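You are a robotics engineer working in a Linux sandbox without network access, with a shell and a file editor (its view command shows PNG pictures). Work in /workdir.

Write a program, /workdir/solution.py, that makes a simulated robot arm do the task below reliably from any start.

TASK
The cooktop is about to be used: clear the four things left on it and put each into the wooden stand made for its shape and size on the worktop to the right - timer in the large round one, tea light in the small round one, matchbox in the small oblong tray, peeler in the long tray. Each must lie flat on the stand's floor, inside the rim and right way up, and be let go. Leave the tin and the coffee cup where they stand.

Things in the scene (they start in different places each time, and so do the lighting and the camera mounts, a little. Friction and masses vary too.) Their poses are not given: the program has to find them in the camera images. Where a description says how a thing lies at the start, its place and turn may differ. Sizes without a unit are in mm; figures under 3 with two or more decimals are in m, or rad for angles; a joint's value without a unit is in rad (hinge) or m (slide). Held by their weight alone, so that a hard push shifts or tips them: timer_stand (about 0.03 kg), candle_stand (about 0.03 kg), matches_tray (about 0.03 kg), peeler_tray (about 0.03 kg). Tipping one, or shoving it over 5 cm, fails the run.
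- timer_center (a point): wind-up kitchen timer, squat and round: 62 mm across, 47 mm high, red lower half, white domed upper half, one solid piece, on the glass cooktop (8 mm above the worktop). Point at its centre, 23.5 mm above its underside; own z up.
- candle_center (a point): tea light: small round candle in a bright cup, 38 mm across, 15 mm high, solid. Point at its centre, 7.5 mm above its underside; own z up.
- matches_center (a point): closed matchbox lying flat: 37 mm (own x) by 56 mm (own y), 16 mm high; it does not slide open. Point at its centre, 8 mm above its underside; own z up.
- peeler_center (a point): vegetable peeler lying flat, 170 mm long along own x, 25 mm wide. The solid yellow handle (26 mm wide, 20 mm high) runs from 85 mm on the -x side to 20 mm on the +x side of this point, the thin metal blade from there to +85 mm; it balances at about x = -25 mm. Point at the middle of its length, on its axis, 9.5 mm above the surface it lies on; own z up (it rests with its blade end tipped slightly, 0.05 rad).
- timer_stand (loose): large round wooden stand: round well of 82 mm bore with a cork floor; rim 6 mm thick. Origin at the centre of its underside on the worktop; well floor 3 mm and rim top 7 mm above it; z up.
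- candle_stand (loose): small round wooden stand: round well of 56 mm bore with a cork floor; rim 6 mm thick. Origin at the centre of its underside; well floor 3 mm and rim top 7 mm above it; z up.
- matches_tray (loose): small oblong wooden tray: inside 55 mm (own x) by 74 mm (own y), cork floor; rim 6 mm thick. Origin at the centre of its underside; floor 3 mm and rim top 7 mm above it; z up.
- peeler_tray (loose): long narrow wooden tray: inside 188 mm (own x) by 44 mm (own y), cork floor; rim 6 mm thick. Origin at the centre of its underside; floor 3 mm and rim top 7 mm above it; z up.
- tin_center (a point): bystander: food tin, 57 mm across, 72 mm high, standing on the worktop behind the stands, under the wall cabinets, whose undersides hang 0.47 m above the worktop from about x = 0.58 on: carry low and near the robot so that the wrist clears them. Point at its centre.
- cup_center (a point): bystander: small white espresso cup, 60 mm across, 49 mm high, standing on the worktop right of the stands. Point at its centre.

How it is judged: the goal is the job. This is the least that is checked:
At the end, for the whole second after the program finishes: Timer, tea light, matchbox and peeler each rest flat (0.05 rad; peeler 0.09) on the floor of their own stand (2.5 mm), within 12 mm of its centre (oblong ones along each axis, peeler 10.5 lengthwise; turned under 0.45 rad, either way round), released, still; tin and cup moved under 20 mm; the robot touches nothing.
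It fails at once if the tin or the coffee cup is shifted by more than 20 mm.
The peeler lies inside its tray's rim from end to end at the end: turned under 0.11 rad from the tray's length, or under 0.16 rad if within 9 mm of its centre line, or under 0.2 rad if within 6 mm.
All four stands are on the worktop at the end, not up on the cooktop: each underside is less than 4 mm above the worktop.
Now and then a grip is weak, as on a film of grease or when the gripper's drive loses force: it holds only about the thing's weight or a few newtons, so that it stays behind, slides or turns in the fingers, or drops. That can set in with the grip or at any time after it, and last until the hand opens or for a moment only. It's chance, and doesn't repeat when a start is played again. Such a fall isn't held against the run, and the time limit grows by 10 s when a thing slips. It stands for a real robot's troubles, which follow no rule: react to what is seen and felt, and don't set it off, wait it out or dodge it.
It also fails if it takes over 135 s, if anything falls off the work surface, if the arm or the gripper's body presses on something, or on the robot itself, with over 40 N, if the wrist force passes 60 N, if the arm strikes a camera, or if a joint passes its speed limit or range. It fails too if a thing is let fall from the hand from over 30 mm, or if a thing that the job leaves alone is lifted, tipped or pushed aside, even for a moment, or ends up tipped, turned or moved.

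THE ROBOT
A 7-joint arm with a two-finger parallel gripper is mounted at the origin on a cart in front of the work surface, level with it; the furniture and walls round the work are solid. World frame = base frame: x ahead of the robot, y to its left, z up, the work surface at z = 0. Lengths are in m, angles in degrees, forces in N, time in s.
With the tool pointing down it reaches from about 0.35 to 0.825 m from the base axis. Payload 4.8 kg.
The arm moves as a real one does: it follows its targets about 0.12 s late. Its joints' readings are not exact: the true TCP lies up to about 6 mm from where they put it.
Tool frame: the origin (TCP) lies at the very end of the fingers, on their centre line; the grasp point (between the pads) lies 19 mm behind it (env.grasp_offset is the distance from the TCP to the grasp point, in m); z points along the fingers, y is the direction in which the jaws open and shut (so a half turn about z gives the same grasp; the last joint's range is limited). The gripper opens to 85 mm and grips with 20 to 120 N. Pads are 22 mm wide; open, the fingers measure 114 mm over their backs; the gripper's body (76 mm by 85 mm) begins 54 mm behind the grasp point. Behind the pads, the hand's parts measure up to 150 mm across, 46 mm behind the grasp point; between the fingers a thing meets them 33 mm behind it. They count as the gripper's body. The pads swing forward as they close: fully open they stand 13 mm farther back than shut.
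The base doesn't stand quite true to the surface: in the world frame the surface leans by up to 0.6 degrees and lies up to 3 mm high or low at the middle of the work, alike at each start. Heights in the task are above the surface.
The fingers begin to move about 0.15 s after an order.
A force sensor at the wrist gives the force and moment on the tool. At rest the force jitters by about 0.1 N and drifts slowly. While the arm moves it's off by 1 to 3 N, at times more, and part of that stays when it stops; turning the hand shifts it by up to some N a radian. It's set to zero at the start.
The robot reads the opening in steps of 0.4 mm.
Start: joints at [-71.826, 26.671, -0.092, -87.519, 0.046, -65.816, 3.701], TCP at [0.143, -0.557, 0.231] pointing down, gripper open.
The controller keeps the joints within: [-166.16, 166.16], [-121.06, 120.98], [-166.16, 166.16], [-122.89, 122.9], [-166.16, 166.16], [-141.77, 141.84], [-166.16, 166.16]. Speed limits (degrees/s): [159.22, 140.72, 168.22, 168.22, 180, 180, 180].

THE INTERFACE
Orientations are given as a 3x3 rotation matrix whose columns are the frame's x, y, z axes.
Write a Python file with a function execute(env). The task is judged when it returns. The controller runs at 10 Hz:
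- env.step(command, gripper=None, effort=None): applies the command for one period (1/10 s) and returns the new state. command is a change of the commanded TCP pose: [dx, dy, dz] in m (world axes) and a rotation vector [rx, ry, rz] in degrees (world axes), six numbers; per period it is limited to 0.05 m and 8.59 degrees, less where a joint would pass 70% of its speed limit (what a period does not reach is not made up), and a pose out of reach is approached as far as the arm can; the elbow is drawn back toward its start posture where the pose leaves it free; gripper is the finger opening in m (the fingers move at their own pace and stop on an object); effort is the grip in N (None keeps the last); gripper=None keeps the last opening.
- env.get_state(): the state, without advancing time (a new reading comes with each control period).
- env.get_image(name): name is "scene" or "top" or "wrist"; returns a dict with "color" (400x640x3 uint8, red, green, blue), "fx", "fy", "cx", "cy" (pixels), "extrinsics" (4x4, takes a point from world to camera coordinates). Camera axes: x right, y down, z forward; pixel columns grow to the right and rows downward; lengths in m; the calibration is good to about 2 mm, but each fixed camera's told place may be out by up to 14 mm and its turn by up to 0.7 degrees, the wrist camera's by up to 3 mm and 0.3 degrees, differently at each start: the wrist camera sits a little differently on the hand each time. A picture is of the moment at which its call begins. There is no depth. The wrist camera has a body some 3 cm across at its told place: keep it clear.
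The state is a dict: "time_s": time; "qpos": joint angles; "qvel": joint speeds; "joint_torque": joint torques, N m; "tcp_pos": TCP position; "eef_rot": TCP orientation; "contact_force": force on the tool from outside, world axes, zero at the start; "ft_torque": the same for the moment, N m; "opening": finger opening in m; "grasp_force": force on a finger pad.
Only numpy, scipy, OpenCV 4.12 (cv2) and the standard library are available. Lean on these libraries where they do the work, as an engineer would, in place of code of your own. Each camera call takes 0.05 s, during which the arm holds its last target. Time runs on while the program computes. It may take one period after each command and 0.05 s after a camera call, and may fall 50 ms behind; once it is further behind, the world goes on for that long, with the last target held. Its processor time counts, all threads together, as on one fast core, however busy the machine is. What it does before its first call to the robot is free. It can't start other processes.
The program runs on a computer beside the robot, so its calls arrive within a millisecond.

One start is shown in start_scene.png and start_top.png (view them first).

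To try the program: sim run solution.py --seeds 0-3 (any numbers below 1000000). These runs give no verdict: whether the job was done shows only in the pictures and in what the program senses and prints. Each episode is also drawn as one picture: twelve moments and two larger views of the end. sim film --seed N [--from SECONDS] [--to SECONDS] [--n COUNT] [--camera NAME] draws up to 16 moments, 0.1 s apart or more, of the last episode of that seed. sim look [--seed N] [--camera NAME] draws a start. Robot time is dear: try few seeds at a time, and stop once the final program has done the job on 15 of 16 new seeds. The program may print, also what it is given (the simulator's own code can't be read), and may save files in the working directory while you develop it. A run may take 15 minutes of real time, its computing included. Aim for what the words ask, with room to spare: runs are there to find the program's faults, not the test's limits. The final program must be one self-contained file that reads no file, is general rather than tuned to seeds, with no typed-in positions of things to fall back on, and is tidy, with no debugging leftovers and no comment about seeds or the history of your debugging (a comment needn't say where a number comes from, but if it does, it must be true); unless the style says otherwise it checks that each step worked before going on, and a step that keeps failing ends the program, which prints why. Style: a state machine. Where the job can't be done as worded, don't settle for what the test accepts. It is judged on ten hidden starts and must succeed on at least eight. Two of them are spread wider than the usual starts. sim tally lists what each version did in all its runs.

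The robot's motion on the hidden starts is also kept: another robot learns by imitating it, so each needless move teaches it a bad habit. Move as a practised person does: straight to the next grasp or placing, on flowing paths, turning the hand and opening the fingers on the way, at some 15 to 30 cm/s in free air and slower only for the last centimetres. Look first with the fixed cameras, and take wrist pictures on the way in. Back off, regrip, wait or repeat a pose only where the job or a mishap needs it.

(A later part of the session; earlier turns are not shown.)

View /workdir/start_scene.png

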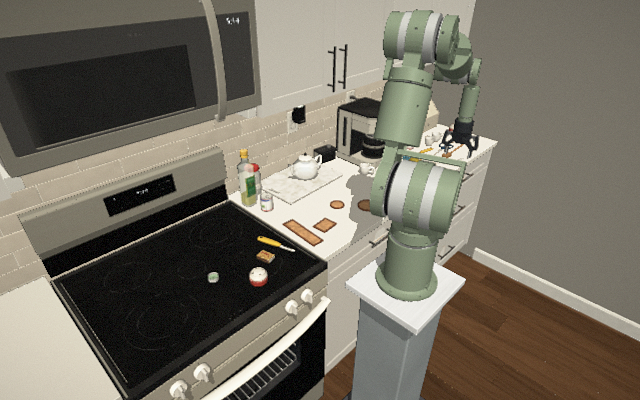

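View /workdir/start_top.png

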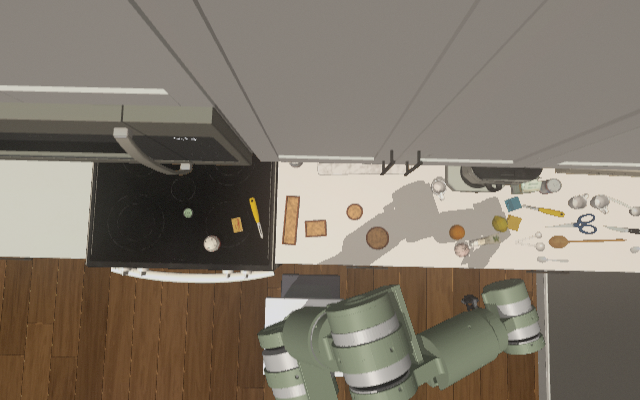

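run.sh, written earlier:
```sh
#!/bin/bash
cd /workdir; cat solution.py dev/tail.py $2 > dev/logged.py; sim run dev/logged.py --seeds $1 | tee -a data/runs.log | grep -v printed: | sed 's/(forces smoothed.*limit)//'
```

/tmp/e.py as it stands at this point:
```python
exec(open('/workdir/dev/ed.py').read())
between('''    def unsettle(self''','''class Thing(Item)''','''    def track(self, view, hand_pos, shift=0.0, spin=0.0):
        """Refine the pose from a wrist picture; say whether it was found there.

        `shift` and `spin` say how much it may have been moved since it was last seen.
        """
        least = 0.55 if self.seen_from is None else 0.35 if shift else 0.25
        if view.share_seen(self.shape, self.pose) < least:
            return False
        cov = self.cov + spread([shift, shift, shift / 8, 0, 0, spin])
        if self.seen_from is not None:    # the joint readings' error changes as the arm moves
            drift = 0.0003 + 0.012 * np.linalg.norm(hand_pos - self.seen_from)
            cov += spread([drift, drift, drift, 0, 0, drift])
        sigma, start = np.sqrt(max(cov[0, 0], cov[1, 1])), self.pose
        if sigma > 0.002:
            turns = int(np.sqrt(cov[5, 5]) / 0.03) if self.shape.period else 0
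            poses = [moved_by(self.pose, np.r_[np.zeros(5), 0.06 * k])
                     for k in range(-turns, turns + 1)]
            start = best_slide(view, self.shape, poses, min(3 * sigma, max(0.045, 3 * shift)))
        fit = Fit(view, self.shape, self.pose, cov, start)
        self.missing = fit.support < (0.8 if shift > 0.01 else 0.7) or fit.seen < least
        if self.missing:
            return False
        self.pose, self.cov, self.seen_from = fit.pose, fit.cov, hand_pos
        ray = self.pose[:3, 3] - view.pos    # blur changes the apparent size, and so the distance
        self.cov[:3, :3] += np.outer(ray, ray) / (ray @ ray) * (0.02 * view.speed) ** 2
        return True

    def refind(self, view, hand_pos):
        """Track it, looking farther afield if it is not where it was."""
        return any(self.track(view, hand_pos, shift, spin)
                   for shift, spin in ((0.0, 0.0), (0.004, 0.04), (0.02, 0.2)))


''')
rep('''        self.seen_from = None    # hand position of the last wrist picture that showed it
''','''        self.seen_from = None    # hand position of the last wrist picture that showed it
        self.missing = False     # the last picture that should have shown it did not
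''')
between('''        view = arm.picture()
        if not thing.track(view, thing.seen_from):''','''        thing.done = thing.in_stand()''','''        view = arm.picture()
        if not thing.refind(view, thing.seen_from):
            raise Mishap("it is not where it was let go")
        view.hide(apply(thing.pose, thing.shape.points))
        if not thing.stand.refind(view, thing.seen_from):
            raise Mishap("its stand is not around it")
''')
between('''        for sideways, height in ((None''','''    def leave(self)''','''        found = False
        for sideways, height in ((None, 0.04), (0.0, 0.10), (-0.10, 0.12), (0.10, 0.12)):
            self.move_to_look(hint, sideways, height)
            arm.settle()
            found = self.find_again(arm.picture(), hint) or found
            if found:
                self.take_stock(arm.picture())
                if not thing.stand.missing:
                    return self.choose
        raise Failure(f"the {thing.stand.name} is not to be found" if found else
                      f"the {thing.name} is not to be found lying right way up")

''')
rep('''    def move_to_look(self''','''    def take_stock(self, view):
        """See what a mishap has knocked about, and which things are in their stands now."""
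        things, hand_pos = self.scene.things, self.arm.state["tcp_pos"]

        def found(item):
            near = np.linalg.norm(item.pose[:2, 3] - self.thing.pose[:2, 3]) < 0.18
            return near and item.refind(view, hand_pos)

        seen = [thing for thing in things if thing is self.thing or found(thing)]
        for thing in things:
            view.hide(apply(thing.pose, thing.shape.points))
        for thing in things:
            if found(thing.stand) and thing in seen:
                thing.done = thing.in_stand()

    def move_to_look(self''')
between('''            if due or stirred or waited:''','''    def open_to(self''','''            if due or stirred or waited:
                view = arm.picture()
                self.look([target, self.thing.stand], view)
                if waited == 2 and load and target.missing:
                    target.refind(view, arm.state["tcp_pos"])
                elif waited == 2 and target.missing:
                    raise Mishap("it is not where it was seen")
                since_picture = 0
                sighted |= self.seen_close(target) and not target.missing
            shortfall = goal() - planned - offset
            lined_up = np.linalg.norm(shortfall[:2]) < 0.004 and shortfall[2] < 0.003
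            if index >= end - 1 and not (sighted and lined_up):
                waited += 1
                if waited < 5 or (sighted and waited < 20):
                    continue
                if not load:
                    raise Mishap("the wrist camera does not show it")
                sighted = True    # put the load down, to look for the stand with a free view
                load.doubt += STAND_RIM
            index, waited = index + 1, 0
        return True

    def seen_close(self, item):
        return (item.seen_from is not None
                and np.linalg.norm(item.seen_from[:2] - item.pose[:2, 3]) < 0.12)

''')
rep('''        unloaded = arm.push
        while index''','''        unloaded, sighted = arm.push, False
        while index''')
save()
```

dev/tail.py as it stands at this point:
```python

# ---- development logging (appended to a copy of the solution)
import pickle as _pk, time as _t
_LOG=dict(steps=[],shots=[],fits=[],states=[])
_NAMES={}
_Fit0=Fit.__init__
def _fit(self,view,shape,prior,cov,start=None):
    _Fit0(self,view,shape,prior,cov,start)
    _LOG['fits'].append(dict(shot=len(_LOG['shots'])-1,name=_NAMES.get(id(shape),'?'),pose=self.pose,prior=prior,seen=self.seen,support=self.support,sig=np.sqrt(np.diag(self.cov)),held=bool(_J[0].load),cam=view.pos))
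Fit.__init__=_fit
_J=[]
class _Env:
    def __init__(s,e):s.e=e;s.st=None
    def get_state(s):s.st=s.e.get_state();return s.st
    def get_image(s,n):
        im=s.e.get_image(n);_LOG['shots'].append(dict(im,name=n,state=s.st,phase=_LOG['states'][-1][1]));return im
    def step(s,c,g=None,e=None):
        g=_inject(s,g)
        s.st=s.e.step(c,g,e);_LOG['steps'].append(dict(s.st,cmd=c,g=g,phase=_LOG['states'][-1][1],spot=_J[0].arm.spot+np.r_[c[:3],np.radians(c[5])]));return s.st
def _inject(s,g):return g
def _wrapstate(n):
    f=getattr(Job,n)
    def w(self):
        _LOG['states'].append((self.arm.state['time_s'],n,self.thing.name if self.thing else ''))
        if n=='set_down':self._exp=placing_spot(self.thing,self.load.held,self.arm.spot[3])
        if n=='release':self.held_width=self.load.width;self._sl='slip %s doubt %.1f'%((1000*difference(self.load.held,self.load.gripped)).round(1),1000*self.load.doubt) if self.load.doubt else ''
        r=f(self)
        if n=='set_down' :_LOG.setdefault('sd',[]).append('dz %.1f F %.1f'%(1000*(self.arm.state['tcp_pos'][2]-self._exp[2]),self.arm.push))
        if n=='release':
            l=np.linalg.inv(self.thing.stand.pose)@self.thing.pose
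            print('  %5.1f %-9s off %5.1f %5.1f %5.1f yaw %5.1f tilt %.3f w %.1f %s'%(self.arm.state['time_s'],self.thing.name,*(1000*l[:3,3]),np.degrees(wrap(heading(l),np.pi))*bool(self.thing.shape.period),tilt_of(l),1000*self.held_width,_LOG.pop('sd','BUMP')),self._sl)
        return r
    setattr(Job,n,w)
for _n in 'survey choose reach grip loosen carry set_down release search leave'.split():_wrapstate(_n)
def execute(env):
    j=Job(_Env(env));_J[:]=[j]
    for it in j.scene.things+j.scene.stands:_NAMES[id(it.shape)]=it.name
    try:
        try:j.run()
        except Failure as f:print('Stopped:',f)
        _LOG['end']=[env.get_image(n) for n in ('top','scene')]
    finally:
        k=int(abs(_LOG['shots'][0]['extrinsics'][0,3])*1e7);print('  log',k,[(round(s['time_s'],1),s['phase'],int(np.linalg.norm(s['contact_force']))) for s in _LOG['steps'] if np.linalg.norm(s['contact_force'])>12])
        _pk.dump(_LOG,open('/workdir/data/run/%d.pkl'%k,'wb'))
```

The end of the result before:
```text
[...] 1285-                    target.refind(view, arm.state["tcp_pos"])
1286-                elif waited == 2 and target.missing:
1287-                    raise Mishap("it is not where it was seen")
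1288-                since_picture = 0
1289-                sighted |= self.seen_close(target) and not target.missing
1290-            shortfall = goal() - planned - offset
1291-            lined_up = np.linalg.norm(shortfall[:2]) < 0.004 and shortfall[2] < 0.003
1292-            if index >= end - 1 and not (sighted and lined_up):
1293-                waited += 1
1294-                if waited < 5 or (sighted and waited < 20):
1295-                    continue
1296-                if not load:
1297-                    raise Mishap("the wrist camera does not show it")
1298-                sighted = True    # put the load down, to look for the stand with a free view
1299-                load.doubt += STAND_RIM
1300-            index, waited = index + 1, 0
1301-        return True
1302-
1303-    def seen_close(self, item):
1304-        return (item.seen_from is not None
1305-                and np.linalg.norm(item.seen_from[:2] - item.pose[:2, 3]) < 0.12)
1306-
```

```bash
cd /workdir && cat > /tmp/e.py <<'EOF'
exec(open('/workdir/dev/ed.py').read())
between('''            if due or stirred or waited:''','''    def open_to(self''','''            if due or stirred or waited:
                view, since_picture = arm.picture(), 0
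                self.look([target, self.thing.stand], view)
                if waited == 3 and target.missing and target.refind(view, arm.state["tcp_pos"]):
                    return self.travel(goal, target, discs, opening)
            if index >= end - 1 and not self.ready(target, stale, goal() - planned - offset):
                waited += 1
                if waited < 8:
                    continue
                if load:    # put it down here, to look for the stand with a free view
                    return True
                raise Mishap("the wrist camera does not show it")
            index, waited = index + 1, 0
        return True

    def ready(self, target, stale, shortfall):
        """Whether the target has been seen from close by and the hand is lined up with it.

        The `stale` sighting, from before this move, counts only until a picture belies it.
        """
        if target.seen_from is None or (target.seen_from is stale and target.missing):
            return False
        return (np.linalg.norm(target.seen_from[:2] - self.arm.spot[:2]) < 0.1
                and np.linalg.norm(shortfall[:2]) < 0.004 and shortfall[2] < 0.003)

''')
rep("unloaded, sighted = arm.push, False","unloaded, stale = arm.push, target.seen_from")
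save()
t=open('/workdir/dev/tail.py').read()
t=t.replace("        _pk.dump(_LOG","        for c in _LOG['shots']:c['color']=cv2.imencode('.jpg',c['color'],[cv2.IMWRITE_JPEG_QUALITY,97,cv2.IMWRITE_JPEG_SAMPLING_FACTOR,cv2.IMWRITE_JPEG_SAMPLING_FACTOR_444])[1]\n        _pk.dump(_LOG")
open('/workdir/dev/tail.py','w').write(t)
t=open('/workdir/dev/show.py').read()
t=t.replace("SH={'?'","for c in L['shots']:\n    if c['color'].ndim<3:c['color']=cv2.imdecode(c['color'],1)\nSH={'?'")
open('/workdir/dev/show.py','w').write(t)
EOF
python3 /tmp/e.py; dev/run.sh 21-24 dev/drop.py | cut -c1-250
```

```text
seed 21: ran (42.46 s, 0.11 s of it while the program computed)
  peaks : {'wrist_N': 12.55, 'joint_speed': 0.21}
         drop peeler 5.8 [474. -48.  28.]
    6.5 s, peeler: it slipped from the fingers
       11.4 peeler    off  -0.6   2.3   3.3 yaw  -1.5 tilt 0.007 w 24.2 ['dz 5.0 F -0.8'] 
         drop matchbox 15.1 [574. 243.  13.]
    15.7 s, matchbox: it slipped from the fingers
       20.9 matchbox  off  -1.3  -0.7   4.3 yaw   0.6 tilt 0.003 w 54.7 ['dz 6.3 F -0.8'] 
         drop tea light 26.4 [443. -29.  22.]
    27.1 s, tea light: it slipped from the fingers
       30.9 tea light off  -3.1  -3.6   4.7 yaw   0.0 tilt 0.018 w 38.3 ['dz 4.4 F -0.3'] 
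         drop timer 36.0 [480. -87.  37.]
    36.6 s, timer: it slipped from the fingers
       40.2 timer     off  -1.4   1.8   3.7 yaw   0.0 tilt 0.012 w 61.0 ['dz 6.6 F -1.3'] 
    41.0 s: all four things are in their stands
      log 580272 []
seed 22: ran (49.13 s, 0.28 s of it while the program computed)
  peaks : {'wrist_N': 24.91, 'joint_speed': 0.26}
         drop tea light 6.0 [458. -53.  25.]
    6.6 s, tea light: it slipped from the fingers
       13.3 tea light off   0.5  -0.7   4.5 yaw  -0.0 tilt 0.027 w 36.4 ['dz 5.2 F -0.6'] 
         drop peeler 18.2 [472. 322.  65.]
    18.8 s, peeler: it slipped from the fingers
       24.1 peeler    off  -0.9   0.5   3.6 yaw  -0.4 tilt 0.007 w 24.2 ['dz 7.9 F -0.7'] 
         drop matchbox 28.1 [458. 302.  78.]
    28.7 s, matchbox: it slipped from the fingers
       36.2 matchbox  off  -1.6   0.6   2.5 yaw  -0.2 tilt 0.028 w 37.9 ['dz 7.9 F -0.8'] slip [ -0.9   0.2  -0.2   3.3 145.2 -25.1] doubt 2.0
         drop timer 40.1 [511. 192.  29.]
    40.7 s, timer: it slipped from the fingers
       47.2 timer     off  -0.5   1.9   4.0 yaw   0.0 tilt 0.002 w 61.0 ['dz 4.9 F -1.3'] 
    47.7 s: all four things are in their stands
      log 510935 [(39.6, 'grip', 25), (44.7, 'grip', 13)]
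seed 23: ran (48.04 s, 0.14 s of it while the program computed)
  peaks : {'wrist_N': 14.65, 'joint_speed': 0.26}
         drop tea light 5.5 [405. 313.  24.]
    6.0 s, tea light: it slipped from the fingers
       12.1 tea light off   3.0  -1.1   4.9 yaw  -0.0 tilt 0.020 w 36.0 ['dz 7.7 F 0.1'] 
         drop peeler 16.9 [519.  68.  26.]
    17.5 s, peeler: it slipped from the fingers
       23.4 peeler    off   0.1   1.2   4.1 yaw   0.3 tilt 0.006 w 24.2 ['dz 5.1 F -1.3'] 
         drop matchbox 29.2 [458.  40.  29.]
    29.8 s, matchbox: it slipped from the fingers
       36.3 matchbox  off   4.6  -4.4   2.9 yaw  -0.1 tilt 0.016 w 37.9 ['dz 6.0 F -1.3'] 
         drop timer 41.0 [513. 227.  29.]
    41.6 s, timer: it slipped from the fingers
       45.8 timer     off  -1.0  -1.6   4.1 yaw   0.0 tilt 0.012 w 61.0 ['dz 4.6 F -1.5'] 
    46.6 s: all four things are in their stands
      log 821218 [(40.1, 'grip', 15)]
seed 24: ran (49.37 s, 0.47 s of it while the program computed)
  peaks : {'wrist_N': 16.36, 'joint_speed': 0.29}
         drop tea light 7.2 [ 420. -112.   25.]
    7.8 s, tea light: it slipped from the fingers
       11.4 tea light off  -3.1   0.8   4.5 yaw   0.0 tilt 0.013 w 36.8 ['dz 4.1 F -0.6'] 
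         drop matchbox 15.3 [526. 129.  29.]
    15.9 s, matchbox: it slipped from the fingers
       22.9 matchbox  off   0.9   0.7   3.2 yaw   0.2 tilt 0.013 w 37.9 ['dz 4.8 F -1.0'] 
         drop peeler 29.6 [437.   7.  29.]
    30.3 s, peeler: it slipped from the fingers
       33.9 peeler    off   0.0   2.0   3.8 yaw   0.7 tilt 0.002 w 24.2 ['dz 4.8 F -1.2'] 
         drop timer 40.5 [ 489. -296.   19.]
    41.2 s, timer: it slipped from the fingers
       47.3 timer     off   0.2  -0.5   0.2 yaw   0.0 tilt 0.053 w 61.0 ['dz 6.7 F -1.3'] 
    47.9 s: all four things are in their stands
      log 210488 [(37.4, 'grip', 17)]
seed 21 drawn, picture: /workdir/pics/film_66_21.png
seed 22 drawn, picture: /workdir/pics/film_66_22.png
seed 23 drawn, picture: /workdir/pics/film_66_23.png
seed 24 drawn, picture: /workdir/pics/film_66_24.png
4 run
```

```bash
cd /workdir && cat > dev/ends.py <<'EOF'
import sys,cv2,numpy as np
t=[]
for f in sys.argv[1:]:
    im=cv2.imread(f)[675:].copy();cv2.putText(im,f[-10:-4],(500,20),0,.6,(0,0,255),2)
    top=cv2.resize(im[150:330,800:1040],(600,450),interpolation=cv2.INTER_CUBIC)
    t.append(cv2.resize(np.hstack([im[:,:600],top]),None,fx=.8,fy=.8,interpolation=cv2.INTER_AREA))
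while len(t)%2:t.append(t[0]*0)
cv2.imwrite('/workdir/pics/b.png',np.vstack([np.hstack(t[i:i+2]) for i in range(0,len(t),2)]))
EOF
python3 dev/ends.py pics/film_66_2[1-4].png; python3 dev/show.py 210488 40.5 48 fi | grep -v "timer  " | cut -c1-170
```

View /workdir/pics/b.png

View /workdir/pics/a.png

```text
        40.67 fit timer stand      [ 487.5 -450.1   -7. ] d [-0.  -1.8  0.6 -0.6  1.1 -0.1] seen 0.43 sup 0.95 sig [0.6 0.4 1.4]
        40.99 fit timer stand      [ 487.9 -449.4   -5.7] d [ 0.4  0.8  1.2 -0.5  0.3 -0.1] seen 0.96 sup 1.00 sig [0.1 0.1 0.3]
        43.38 fit matchbox         [ 384.5 -304.2   -4.6] d [-1.3 -0.1 -1.6 -1.7  1.7  0.8] seen 1.00 sup 0.97 sig [0.5 0.6 1.3]
        43.38 fit matchbox stand   [ 384.4 -305.6   -7. ] d [-1.  -0.4 -0.9 -0.1 -0.1  0.1] seen 0.83 sup 1.00 sig [0.4 0.4 1. ]
        43.38 fit timer stand      [ 487.7 -449.4   -6.6] d [-0.2 -0.1 -0.9 -0.  -0.1  0. ] seen 0.69 sup 1.00 sig [0.2 0.2 1. ]
        44.02 fit timer stand      [ 487.9 -449.1   -6.6] d [ 0.2  0.3  0.1 -0.1 -0.1  0. ] seen 0.61 sup 1.00 sig [0.2 0.2 0.7]
        44.27 fit timer stand      [ 488.  -449.2   -6.1] d [ 0.1 -0.1  0.4  0.2 -0.3  0. ] seen 0.59 sup 1.00 sig [0.2 0.2 0.8]
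        44.52 fit timer stand      [ 488.  -449.4   -5.9] d [ 0.  -0.2  0.2 -0.5 -0.2 -0. ] seen 0.83 sup 1.00 sig [0.2 0.2 0.4]
        44.77 fit timer stand      [ 488.  -449.3   -5.8] d [ 0.   0.1  0.1 -0.5 -0.1 -0. ] seen 0.90 sup 1.00 sig [0.1 0.1 0.3]
        45.88 fit timer stand      [ 488.1 -449.2   -5.8] d [ 0.1  0.1  0.  -0.3  0.1 -0. ] seen 0.77 sup 0.99 sig [0.2 0.1 0.4]
        46.12 fit timer stand      [ 487.9 -449.2   -6. ] d [-0.2 -0.  -0.2 -0.1  0.1 -0. ] seen 0.88 sup 0.99 sig [0.1 0.1 0.3]
        46.42 fit timer stand      [ 487.8 -449.    -6.2] d [-0.2  0.2 -0.2 -0.  -0.2  0.1] seen 0.66 sup 0.98 sig [0.1 0.2 0.5]
        46.67 fit timer stand      [ 487.7 -448.8   -6.1] d [-0.1  0.2  0.1  0.  -0.1  0. ] seen 0.53 sup 1.00 sig [0.2 0.1 0.7]
        47.33 fit timer stand      [ 487.6 -448.7   -6.3] d [-0.   0.1 -0.2  0.  -0.1  0. ] seen 0.56 sup 1.00 sig [0.2 0.1 0.5]
```

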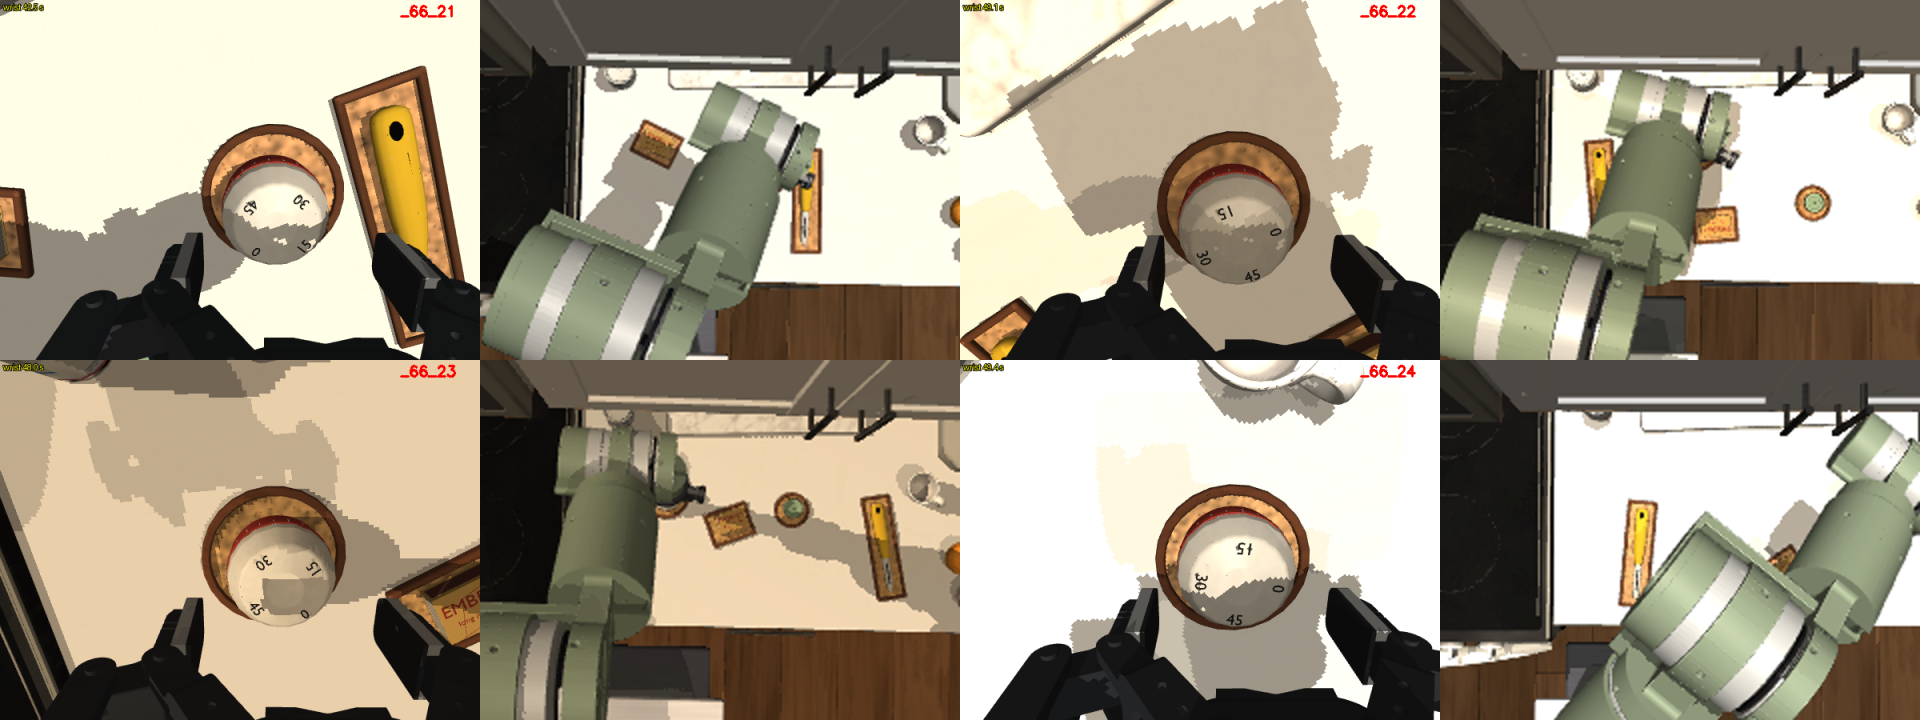

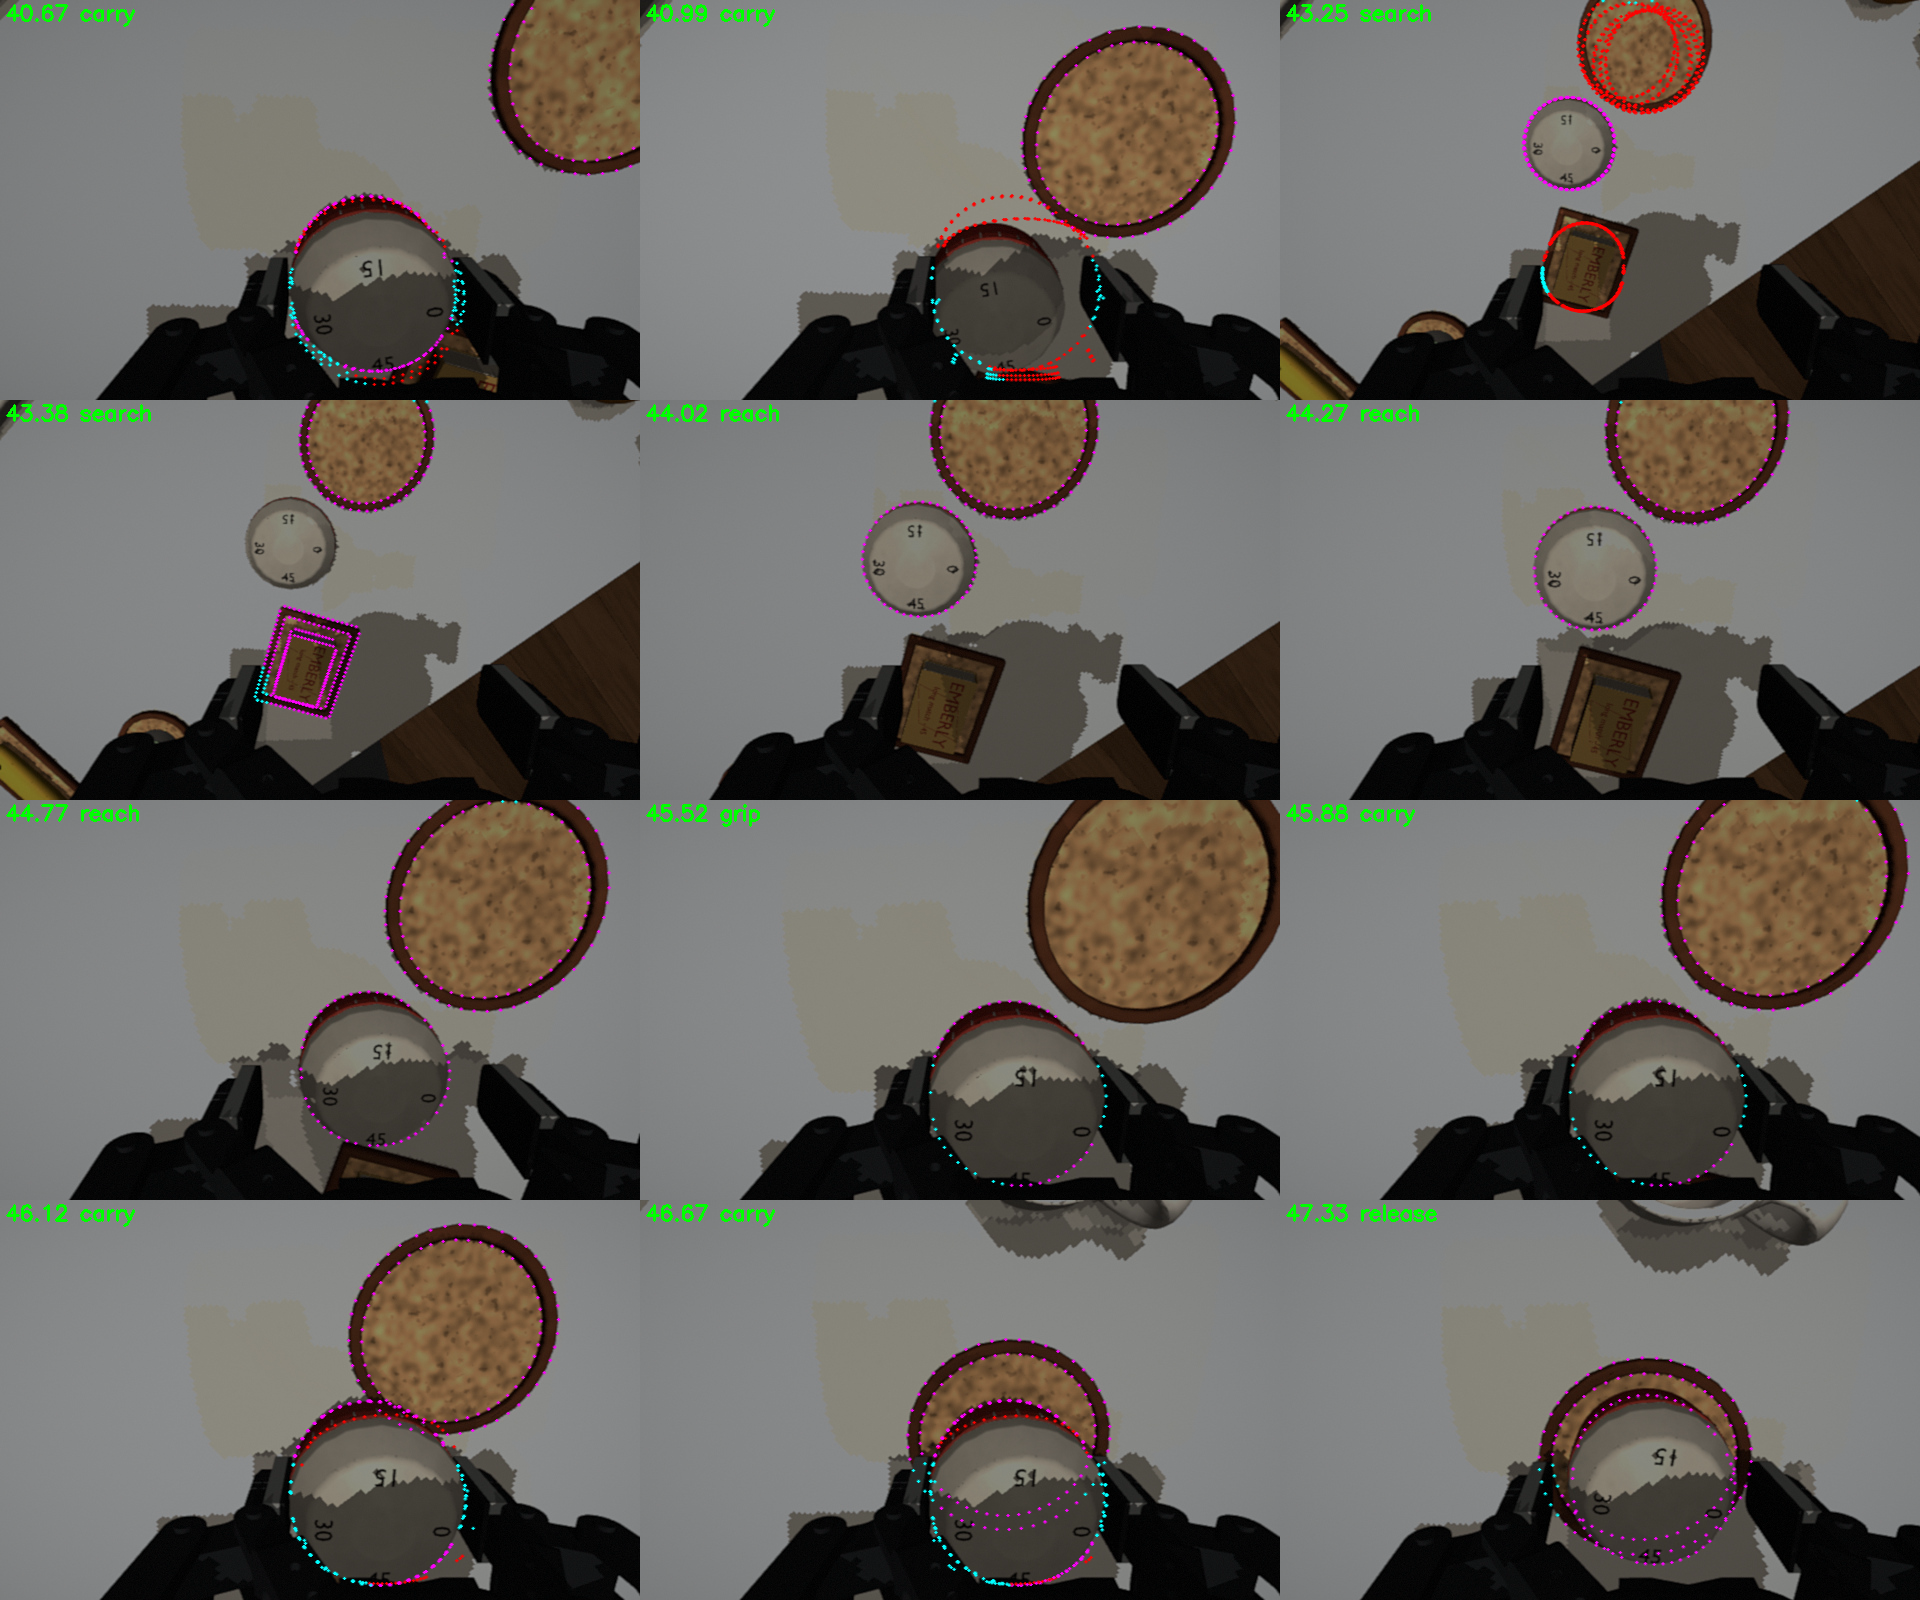

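```bash
cd /workdir && cat > dev/weak.py <<'EOF'

_seen=set()
_step0=_Env.step
def _step(s,c,g=None,e=None):
    st=_step0(s,c,g,e);j=_J[0]
    if _LOG['states'][-1][1]=='grip' and j.thing.tries==0 and j.thing.name!='peeler':
        st=dict(st,grasp_force=min(st['grasp_force'],3.0))
    return st
_Env.step=_step
_carry0=Job.carry
def _carry(self):
    global RELEASE_GAP
    RELEASE_GAP=0.0015 if self.thing.name=='peeler' else 0.0045
    return _carry0(self)
Job.carry=_carry
_mk=make_things
def make_things():
    t=_mk();t[0].tip_height=0.003;return t
EOF
dev/run.sh 25-26 dev/weak.py | cut -c1-350
```

```text
seed 25: ran (43.02 s, 0.07 s of it while the program computed)
  peaks : {'wrist_N': 14.88, 'joint_speed': 0.23}
        7.8 peeler    off  -1.3  -0.2   2.3 yaw  -0.1 tilt 0.022 w 24.2 ['dz 4.6 F -0.5'] 
    12.9 s, tea light: the grip is weak
    15.6 s, tea light: it slipped from the fingers
    18.2 s, tea light: it slipped from the fingers
       22.3 tea light off   1.4   0.3   4.7 yaw   0.0 tilt 0.023 w 35.6 ['dz 6.6 F -0.0'] 
    25.9 s, matchbox: the grip is weak
       31.8 matchbox  off   0.5   0.4   4.5 yaw  -0.1 tilt 0.033 w 54.7 ['dz 5.6 F 0.5'] 
    36.7 s, timer: the grip is weak
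       40.9 timer     off   0.8  -0.7   3.2 yaw  -0.0 tilt 0.010 w 60.6 ['dz 7.6 F -1.2'] 
    41.6 s: all four things are in their stands
      log 774403 [(17.9, 'grip', 14), (20.7, 'grip', 15), (36.1, 'grip', 13)]
seed 26: ran (35.26 s, 0.26 s of it while the program computed)
  peaks : {'wrist_N': 43.12, 'joint_speed': 0.39}
    5.2 s, tea light: the grip is weak
        8.2 tea light off  -3.3  -3.4   4.0 yaw  -0.0 tilt 0.014 w 36.4 ['dz 5.5 F -2.0'] 
       16.0 peeler    off  -0.5  -0.1   3.2 yaw   0.3 tilt 0.017 w 24.2 ['dz 2.4 F -1.5'] 
    20.7 s, matchbox: the grip is weak
       24.6 matchbox  off  -0.5   2.0   2.8 yaw   1.0 tilt 0.016 w 37.9 ['dz 3.3 F -0.6'] 
    28.3 s, timer: the grip is weak
       33.0 timer     off   0.9  -2.6   3.5 yaw  -0.0 tilt 0.016 w 61.0 ['dz 5.7 F -1.4'] 
    33.9 s: all four things are in their stands
      log 388025 [(8.1, 'release', 42), (14.9, 'release', 40), (27.7, 'grip', 16), (27.8, 'grip', 12)]
seed 25 drawn, picture: /workdir/pics/film_68_25.png
seed 26 drawn, picture: /workdir/pics/film_68_26.png
2 run
```

```bash
cd /workdir && python3 dev/show.py 774403 12.3 19 si | cut -c1-150; python3 dev/show.py 388025 7.4 8.3 sf | cut -c1-150;python3 dev/show.py 388025 14.6 16.1 s | cut -c1-150
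```

View /workdir/pics/a.png

```text
12.35 grip     [463.9 436.6  16.9] yaw 40 err [ 0.6 -1.4 -1.7] F [1.3 1.6 9.3] op 35.6/0 gf 19.4
12.45 grip     [463.9 436.6  17.3] yaw 40 err [ 0.4 -1.6 -2.1] F [1.3 0.9 6.6] op 35.6/0 gf 19.3
12.55 grip     [463.9 436.6  17.3] yaw 40 err [ 0.1 -1.7 -2. ] F [0.9 0.5 4.8] op 35.6/0 gf 19.5
12.65 grip     [463.9 436.6  17.3] yaw 40 err [-0.  -1.4 -1.9] F [-0.3  0.  -0.2] op 35.6/0 gf 20.0
12.75 grip     [463.9 436.6  17.3] yaw 40 err [-0.2 -1.  -1.3] F [-0.1  0.1  0.2] op 35.6/0 gf 20.0
12.85 grip     [463.9 436.6  17.3] yaw 40 err [-0.  -0.7 -0.8] F [ 0.2 -0.1  0.3] op 35.6/0 gf 20.0
12.95 grip     [463.9 436.6  17.3] yaw 40 err [-0.1 -0.7 -0.5] F [-0.1  0.   0.1] op 35.6/0 gf 20.0
13.05 loosen   [463.9 436.6  17.3] yaw 40 err [-0.1 -0.7 -0.3] F [ 0.  0. -0.] op 35.6/59 gf 20.0
13.15 loosen   [463.9 436.6  17.3] yaw 40 err [-0.1 -0.7 -0.1] F [-0.  -0.   0.1] op 41.4/59 gf 0.0
13.25 loosen   [463.9 436.6  17.3] yaw 40 err [-0.  -0.6  0.1] F [0.2 0.  0.1] op 56.3/59 gf 0.0
13.35 loosen   [463.9 436.6  16.5] yaw 40 err [ 0.  -0.5  1.2] F [ 0.1 -0.1  0.1] op 59.0/59 gf 0.0
13.45 loosen   [463.9 436.6  14.7] yaw 40 err [ 0.1 -0.5  3.1] F [ 0.  -0.   0.1] op 59.0/59 gf 0.0
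13.55 loosen   [463.9 436.6  13.8] yaw 40 err [ 0.1 -0.6  4.1] F [-0.1  0.1  0.1] op 59.0/59 gf 0.0
13.65 grip     [463.9 436.6  13.8] yaw 40 err [ 0.1 -0.6  4.2] F [-0.1  0.   0.2] op 59.0/0 gf 0.0
13.75 grip     [463.9 436.6  18.4] yaw 40 err [ 0.1 -0.5 -0.4] F [-0.1  0.1 -0.1] op 53.2/0 gf 0.0
13.85 grip     [463.9 436.6  18.8] yaw 40 err [ 0.4 -0.1 -0.5] F [-0.3  0.3 -0. ] op 38.3/0 gf 0.0
13.95 grip     [463.9 436.6  19.2] yaw 40 err [ 0.7  0.3 -0.6] F [-0.6  0.3  0. ] op 35.2/0 gf 20.0
14.10 carry    [463.9 436.6  22.8] yaw 40 err [ 0.  -0.4 -4. ] F [-0.3  0.2  0.2] op 35.2/0 gf 20.0
14.20 carry    [463.8 436.4  32.1] yaw 40 err [ -1.2  -1.6 -11.9] F [-0.1  0.5 -0.9] op 35.2/0 gf 20.0
14.30 carry    [457.5 426.9  34.4] yaw 39 err [ 5.6  8.3 -7.4] F [1.1 1.8 0.6] op 35.2/0 gf 20.0
14.40 carry    [447.8 411.2  38.6] yaw 38 err [13.4 19.2 -2.8] F [1.1 1.3 0.6] op 35.2/0 gf 20.0
14.50 carry    [435.4 388.9  42.5] yaw 37 err [17.  26.6 -1.5] F [0.4 0.9 1. ] op 35.2/0 gf 20.0
14.65 carry    [423.1 362.9  42.9] yaw 34 err [14.8 26.1  5.2] F [-0.3 -0.1 -0.6] op 35.2/0 gf 20.0
14.75 carry    [412.9 336.   42.7] yaw 31 err [16.7 34.5  6.4] F [-0.1  1.  -0.4] op 35.2/0 gf 20.0
14.85 carry    [405.2 308.4  40.8] yaw 28 err [12.5 36.1  6.8] F [ 0.4 -0.3 -0.2] op 35.2/0 gf 20.0
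14.95 carry    [400.2 280.4  36.4] yaw 24 err [ 8.2 37.3  9.6] F [0.7 1.  1.4] op 35.2/0 gf 20.0
15.05 carry    [398.2 251.9  33.5] yaw 20 err [ 5.3 38.4  9.8] F [ 0.7  0.5 -0.2] op 35.2/0 gf 20.0
15.20 carry    [399.4 223.2  32.9] yaw 17 err [ 1.2 31.1  5.8] F [-0.5  0.1  0.7] op 35.2/0 gf 20.0
15.30 carry    [403.8 194.8  32.9] yaw 13 err [-2.2 35.9  3. ] F [-0.5  1.2 -0.1] op 35.2/0 gf 20.0
15.40 carry    [411.4 167.1  32.9] yaw 9 err [-6.4 34.3  1.8] F [-0.7 -1.6  0.6] op 35.2/0 gf 20.0
15.50 carry    [421.7 140.3  32.8] yaw 6 err [-9.5 32.6  2.2] F [ 1.1 -1.   0.3] op 34.0/0 gf 19.4
15.60 carry    [434.5 114.6  32.2] yaw 3 err [-13.1  30.9   3.5] F [ 0.9 -1.2 -0.4] op 22.3/0 gf 0.0
15.70 search   [442.2  99.2  31.8] yaw 2 err [-11.1  20.6   4. ] F [ 1.4 -1.5 -0.7] op 6.3/59 gf 0.0
15.80 search   [445.3  93.   31.7] yaw 1 err [-4.8  9.2  3.9] F [-0.2 -1.3  0.2] op 6.3/59 gf 0.0
15.90 search   [445.3  93.   36.3] yaw 1 err [-1.1  1.3 -1.4] F [ 0.5 -0.8  0.2] op 21.1/59 gf 0.0
16.00 search   [445.3  93.   45.5] yaw 1 err [-2.3 -0.2 -9.5] F [-0.6 -0.4 -0.3] op 36.0/59 gf 0.0
16.10 search   [445.3  93.   50.1] yaw 1 err [-3.6 -1.1 -9.5] F [-0.3  0.2  0. ] op 50.8/59 gf 0.0
16.20 search   [445.3  93.   50.1] yaw 1 err [-1.2 -0.6 -2.3] F [0.1 0.1 0.6] op 59.0/59 gf 0.0
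16.30 search   [445.3  93.   50.1] yaw 1 err [1.2 0.3 2.2] F [-0.5  0.2  0.7] op 59.0/59 gf 0.0
16.40 search   [445.3  93.   50.1] yaw 1 err [1.4 0.2 2.9] F [-0.5  0.2  0.2] op 59.0/59 gf 0.0
16.60 reach    [444.8  92.4  53. ] yaw 1 err [ 1.5  0.2 -0. ] F [-0.1  0.1  0. ] op 59.0/59 gf 0.0
16.70 reach    [441.   88.1  53.3] yaw 0 err [ 4.5  4.3 -0.2] F [-0.4  0.5  0.5] op 59.0/59 gf 0.0
16.85 reach    [439.8  86.6  41.7] yaw 0 err [ 5.   3.6 11.2] F [-1.  -0.1  1. ] op 59.0/59 gf 0.0
16.95 reach    [439.2  85.9  28.5] yaw -0 err [ 6.4  1.6 19.7] F [ 0.6 -0.2  1.1] op 59.0/59 gf 0.0
17.10 reach    [439.2  85.8  18.9] yaw -0 err [ 0.8 -0.9 11.8] F [-0.   1.  -0.6] op 59.0/59 gf 0.0
17.20 reach    [439.2  85.8  12. ] yaw -0 err [-0.6 -1.2  7.7] F [-0.2  0.7  0.3] op 59.0/59 gf 0.0
17.35 reach    [439.1  85.9   7.1] yaw -0 err [-1.9 -1.7  2.5] F [-0.3  0.4  0.2] op 59.0/59 gf 0.0
17.45 reach    [439.   85.9   4.5] yaw -0 err [-0.6 -1.2  2.9] F [-0.8  0.8 -0.2] op 59.0/59 gf 0.0
17.55 grip     [439.   85.9   4.5] yaw -0 err [ 0.3 -0.5  1.8] F [-0.2  0.1  0.4] op 59.0/0 gf 0.0
17.65 grip     [439.   85.9   6.7] yaw -0 err [ 0.4 -0.3 -0.6] F [-0.3 -0.1  0.3] op 53.2/0 gf 0.0
17.75 grip     [439.   85.9   7.1] yaw -0 err [ 0.4 -0.3 -1. ] F [-0.3  0.   0.4] op 38.3/0 gf 0.0
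17.85 grip     [439.   85.9   7.5] yaw -0 err [ 0.4 -0.3 -1.4] F [-1.6  2.3 14.4] op 36.0/0 gf 18.7
18.00 carry    [439.   85.9  10.7] yaw -0 err [ 0.5 -0.3 -4.5] F [0.2 0.3 0.9] op 35.6/0 gf 14.2
18.10 carry    [439.1  85.8  20.1] yaw -0 err [ -2.4  -0.2 -12.1] F [-0.5  0.5  0.5] op 36.4/0 gf 1.3
18.25 carry    [447.   78.5  26. ] yaw -0 err [-11.6   5.2  -7.8] F [-0.7  1.1  0. ] op 28.5/0 gf 0.0
18.35 search   [451.8  74.1  29.5] yaw -0 err [-10.9   6.6  -3.8] F [-0.4 -0.3  0.6] op 12.5/59 gf 0.0
18.45 search   [453.7  72.3  30.9] yaw -0 err [-3.2  4.7  0.1] F [-0.1  0.1  0.4] op 10.2/59 gf 0.0
18.55 search   [453.7  72.3  35.7] yaw -0 err [ 0.5  1.3 -2.8] F [ 0.3 -0.1  0.7] op 25.0/59 gf 0.0
18.65 search   [453.7  72.3  45.4] yaw -0 err [ -2.   -1.1 -10.6] F [ 0.  -0.3 -0.5] op 40.3/59 gf 0.0
18.75 search   [453.7  72.3  50.2] yaw -0 err [-2.7 -3.2 -8.9] F [-0.7 -0.7  0.4] op 55.1/59 gf 0.0
18.85 search   [453.7  72.3  50.2] yaw -0 err [ 0.4 -2.8 -0.6] F [0.1 0.2 0.5] op 59.0/59 gf 0.0
18.95 search   [453.7  72.3  50.2] yaw -0 err [ 2.5 -1.3  3.7] F [0.  0.3 0.8] op 59.0/59 gf 0.0
 7.50 carry    [457.1  56.9  19.4] yaw 10 err [-0.2  2.9  0.3] F [-0.  -0.1 -0.4] op 36.4/0 gf 20.1
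        7.50 fit tea light        [453.4  59.   14.6] d [-0.3 -0.  -0.1  0.5 -1.  -0. ] seen 0.65 sup 1.00 sig [0.2 0.2 0.2]
        7.50 fit tea light stand  [454.5  50.4  -5.4] d [-0.   1.1  0.2 -0.4  0.1 -0. ] seen 0.48 sup 0.98 sig [0.3 0.3 1. ]
 7.65 carry    [457.9  51.3  15.2] yaw 10 err [-0.7  4.9  3.6] F [-0.1  0.8 -0.3] op 36.4/0 gf 20.1
 7.75 carry    [457.9  51.2  10. ] yaw 10 err [1.3 2.3 7.4] F [ 0.   0.5 -0.5] op 36.4/0 gf 20.1
 7.85 carry    [457.9  51.2   7.2] yaw 10 err [1.4 0.5 6. ] F [ 0.5  1.2 -0.4] op 36.4/0 gf 20.1
 7.95 set_down [457.9  51.2   7.2] yaw 10 err [-0.5 -0.6  1. ] F [ 0.3  0.2 -2. ] op 36.4/0 gf 20.1
 8.05 release  [457.9  51.2   7.2] yaw 10 err [-1.1 -1.3 -1. ] F [ 3.7  6.8 41.7] op 36.4/52 gf 24.4
 8.15 release  [457.9  51.2   8.7] yaw 10 err [-1.5 -1.9 -2.6] F [1.4 0.5 0.6] op 42.2/52 gf 0.0
 8.25 release  [457.9  51.2   8.7] yaw 10 err [-1.7 -2.7 -2.5] F [-0.2  0.3  0.1] op 52.4/52 gf 0.0
        8.25 fit tea light        [451.6  48.   -0.2] d [-1.2  0.3  2.2 12.6  7.5  0. ] seen 1.00 sup 1.00 sig [0.3 0.2 0.4]
        8.25 fit tea light stand  [454.9  51.4  -4.2] d [ 0.4  1.   1.2  0.3  0.5 -0. ] seen 0.59 sup 1.00 sig [0.2 0.2 0.5]
14.61 carry    [ 393.1 -365.8    4.5] yaw 3 err [-0.9 -1.5  9.6] F [-0.1  0.4 -1. ] op 24.2/0 gf 19.9
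14.71 carry    [ 393.3 -365.8    2.1] yaw 3 err [-0.3 -1.2  6.4] F [-0.2  0.6 -0.4] op 24.2/0 gf 19.8
14.81 set_down [ 393.3 -365.8    2.1] yaw 3 err [-1.3  0.1  0.9] F [-0.6 -0.1 -1.5] op 24.2/0 gf 19.8
14.91 release  [ 393.3 -365.8    2.1] yaw 3 err [-1.1  0.1 -0.6] F [-11.4   3.7  38.4] op 24.2/40 gf 25.4
15.01 release  [ 393.3 -365.8    3.6] yaw 3 err [-0.8  0.3 -2.1] F [ 0.1 -1.1  0.1] op 30.5/40 gf 0.0
15.11 release  [ 393.3 -365.8    3.6] yaw 3 err [-0.6  0.6 -2.2] F [ 0.  -0.2 -1.7] op 32.8/40 gf 19.4
15.21 release  [ 393.3 -365.8    3.6] yaw 3 err [-0.4  0.8 -2.2] F [-0.   0.  -1.6] op 32.8/40 gf 19.4
15.31 release  [ 393.3 -365.8    3.6] yaw 3 err [-0.2  1.  -2.2] F [-0.   0.1 -2. ] op 32.8/30 gf 19.5
15.41 release  [ 393.3 -365.8    4.8] yaw 3 err [ 0.   0.8 -2.8] F [-0.2  0.2 -1.7] op 32.8/30 gf 17.8
15.51 release  [ 393.3 -365.8    7.6] yaw 3 err [ 0.4  0.  -3.8] F [-0.   0.8  0.4] op 29.7/30 gf 0.0
15.61 release  [ 393.3 -365.8   10.4] yaw 3 err [ 0.5 -0.8 -3.4] F [-0.   0.3 -0.2] op 29.7/30 gf 0.0
15.71 release  [ 393.3 -365.8   11.6] yaw 3 err [ 0.5 -0.8 -0.9] F [-0.3  0.1  0.1] op 29.7/30 gf 0.0
15.81 release  [ 393.3 -365.8   11.6] yaw 3 err [ 1.5 -1.5  1.7] F [-0.2 -0.4 -0.1] op 29.7/40 gf 0.0
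15.91 release  [ 393.3 -365.8   11.6] yaw 3 err [ 1.4 -1.5  2.2] F [-0.   0.1 -0.6] op 35.6/40 gf 0.0
16.01 release  [ 393.3 -365.8   11.6] yaw 3 err [ 1.2 -1.3  2.2] F [-0.   0.3 -0.8] op 40.3/40 gf 0.0
```

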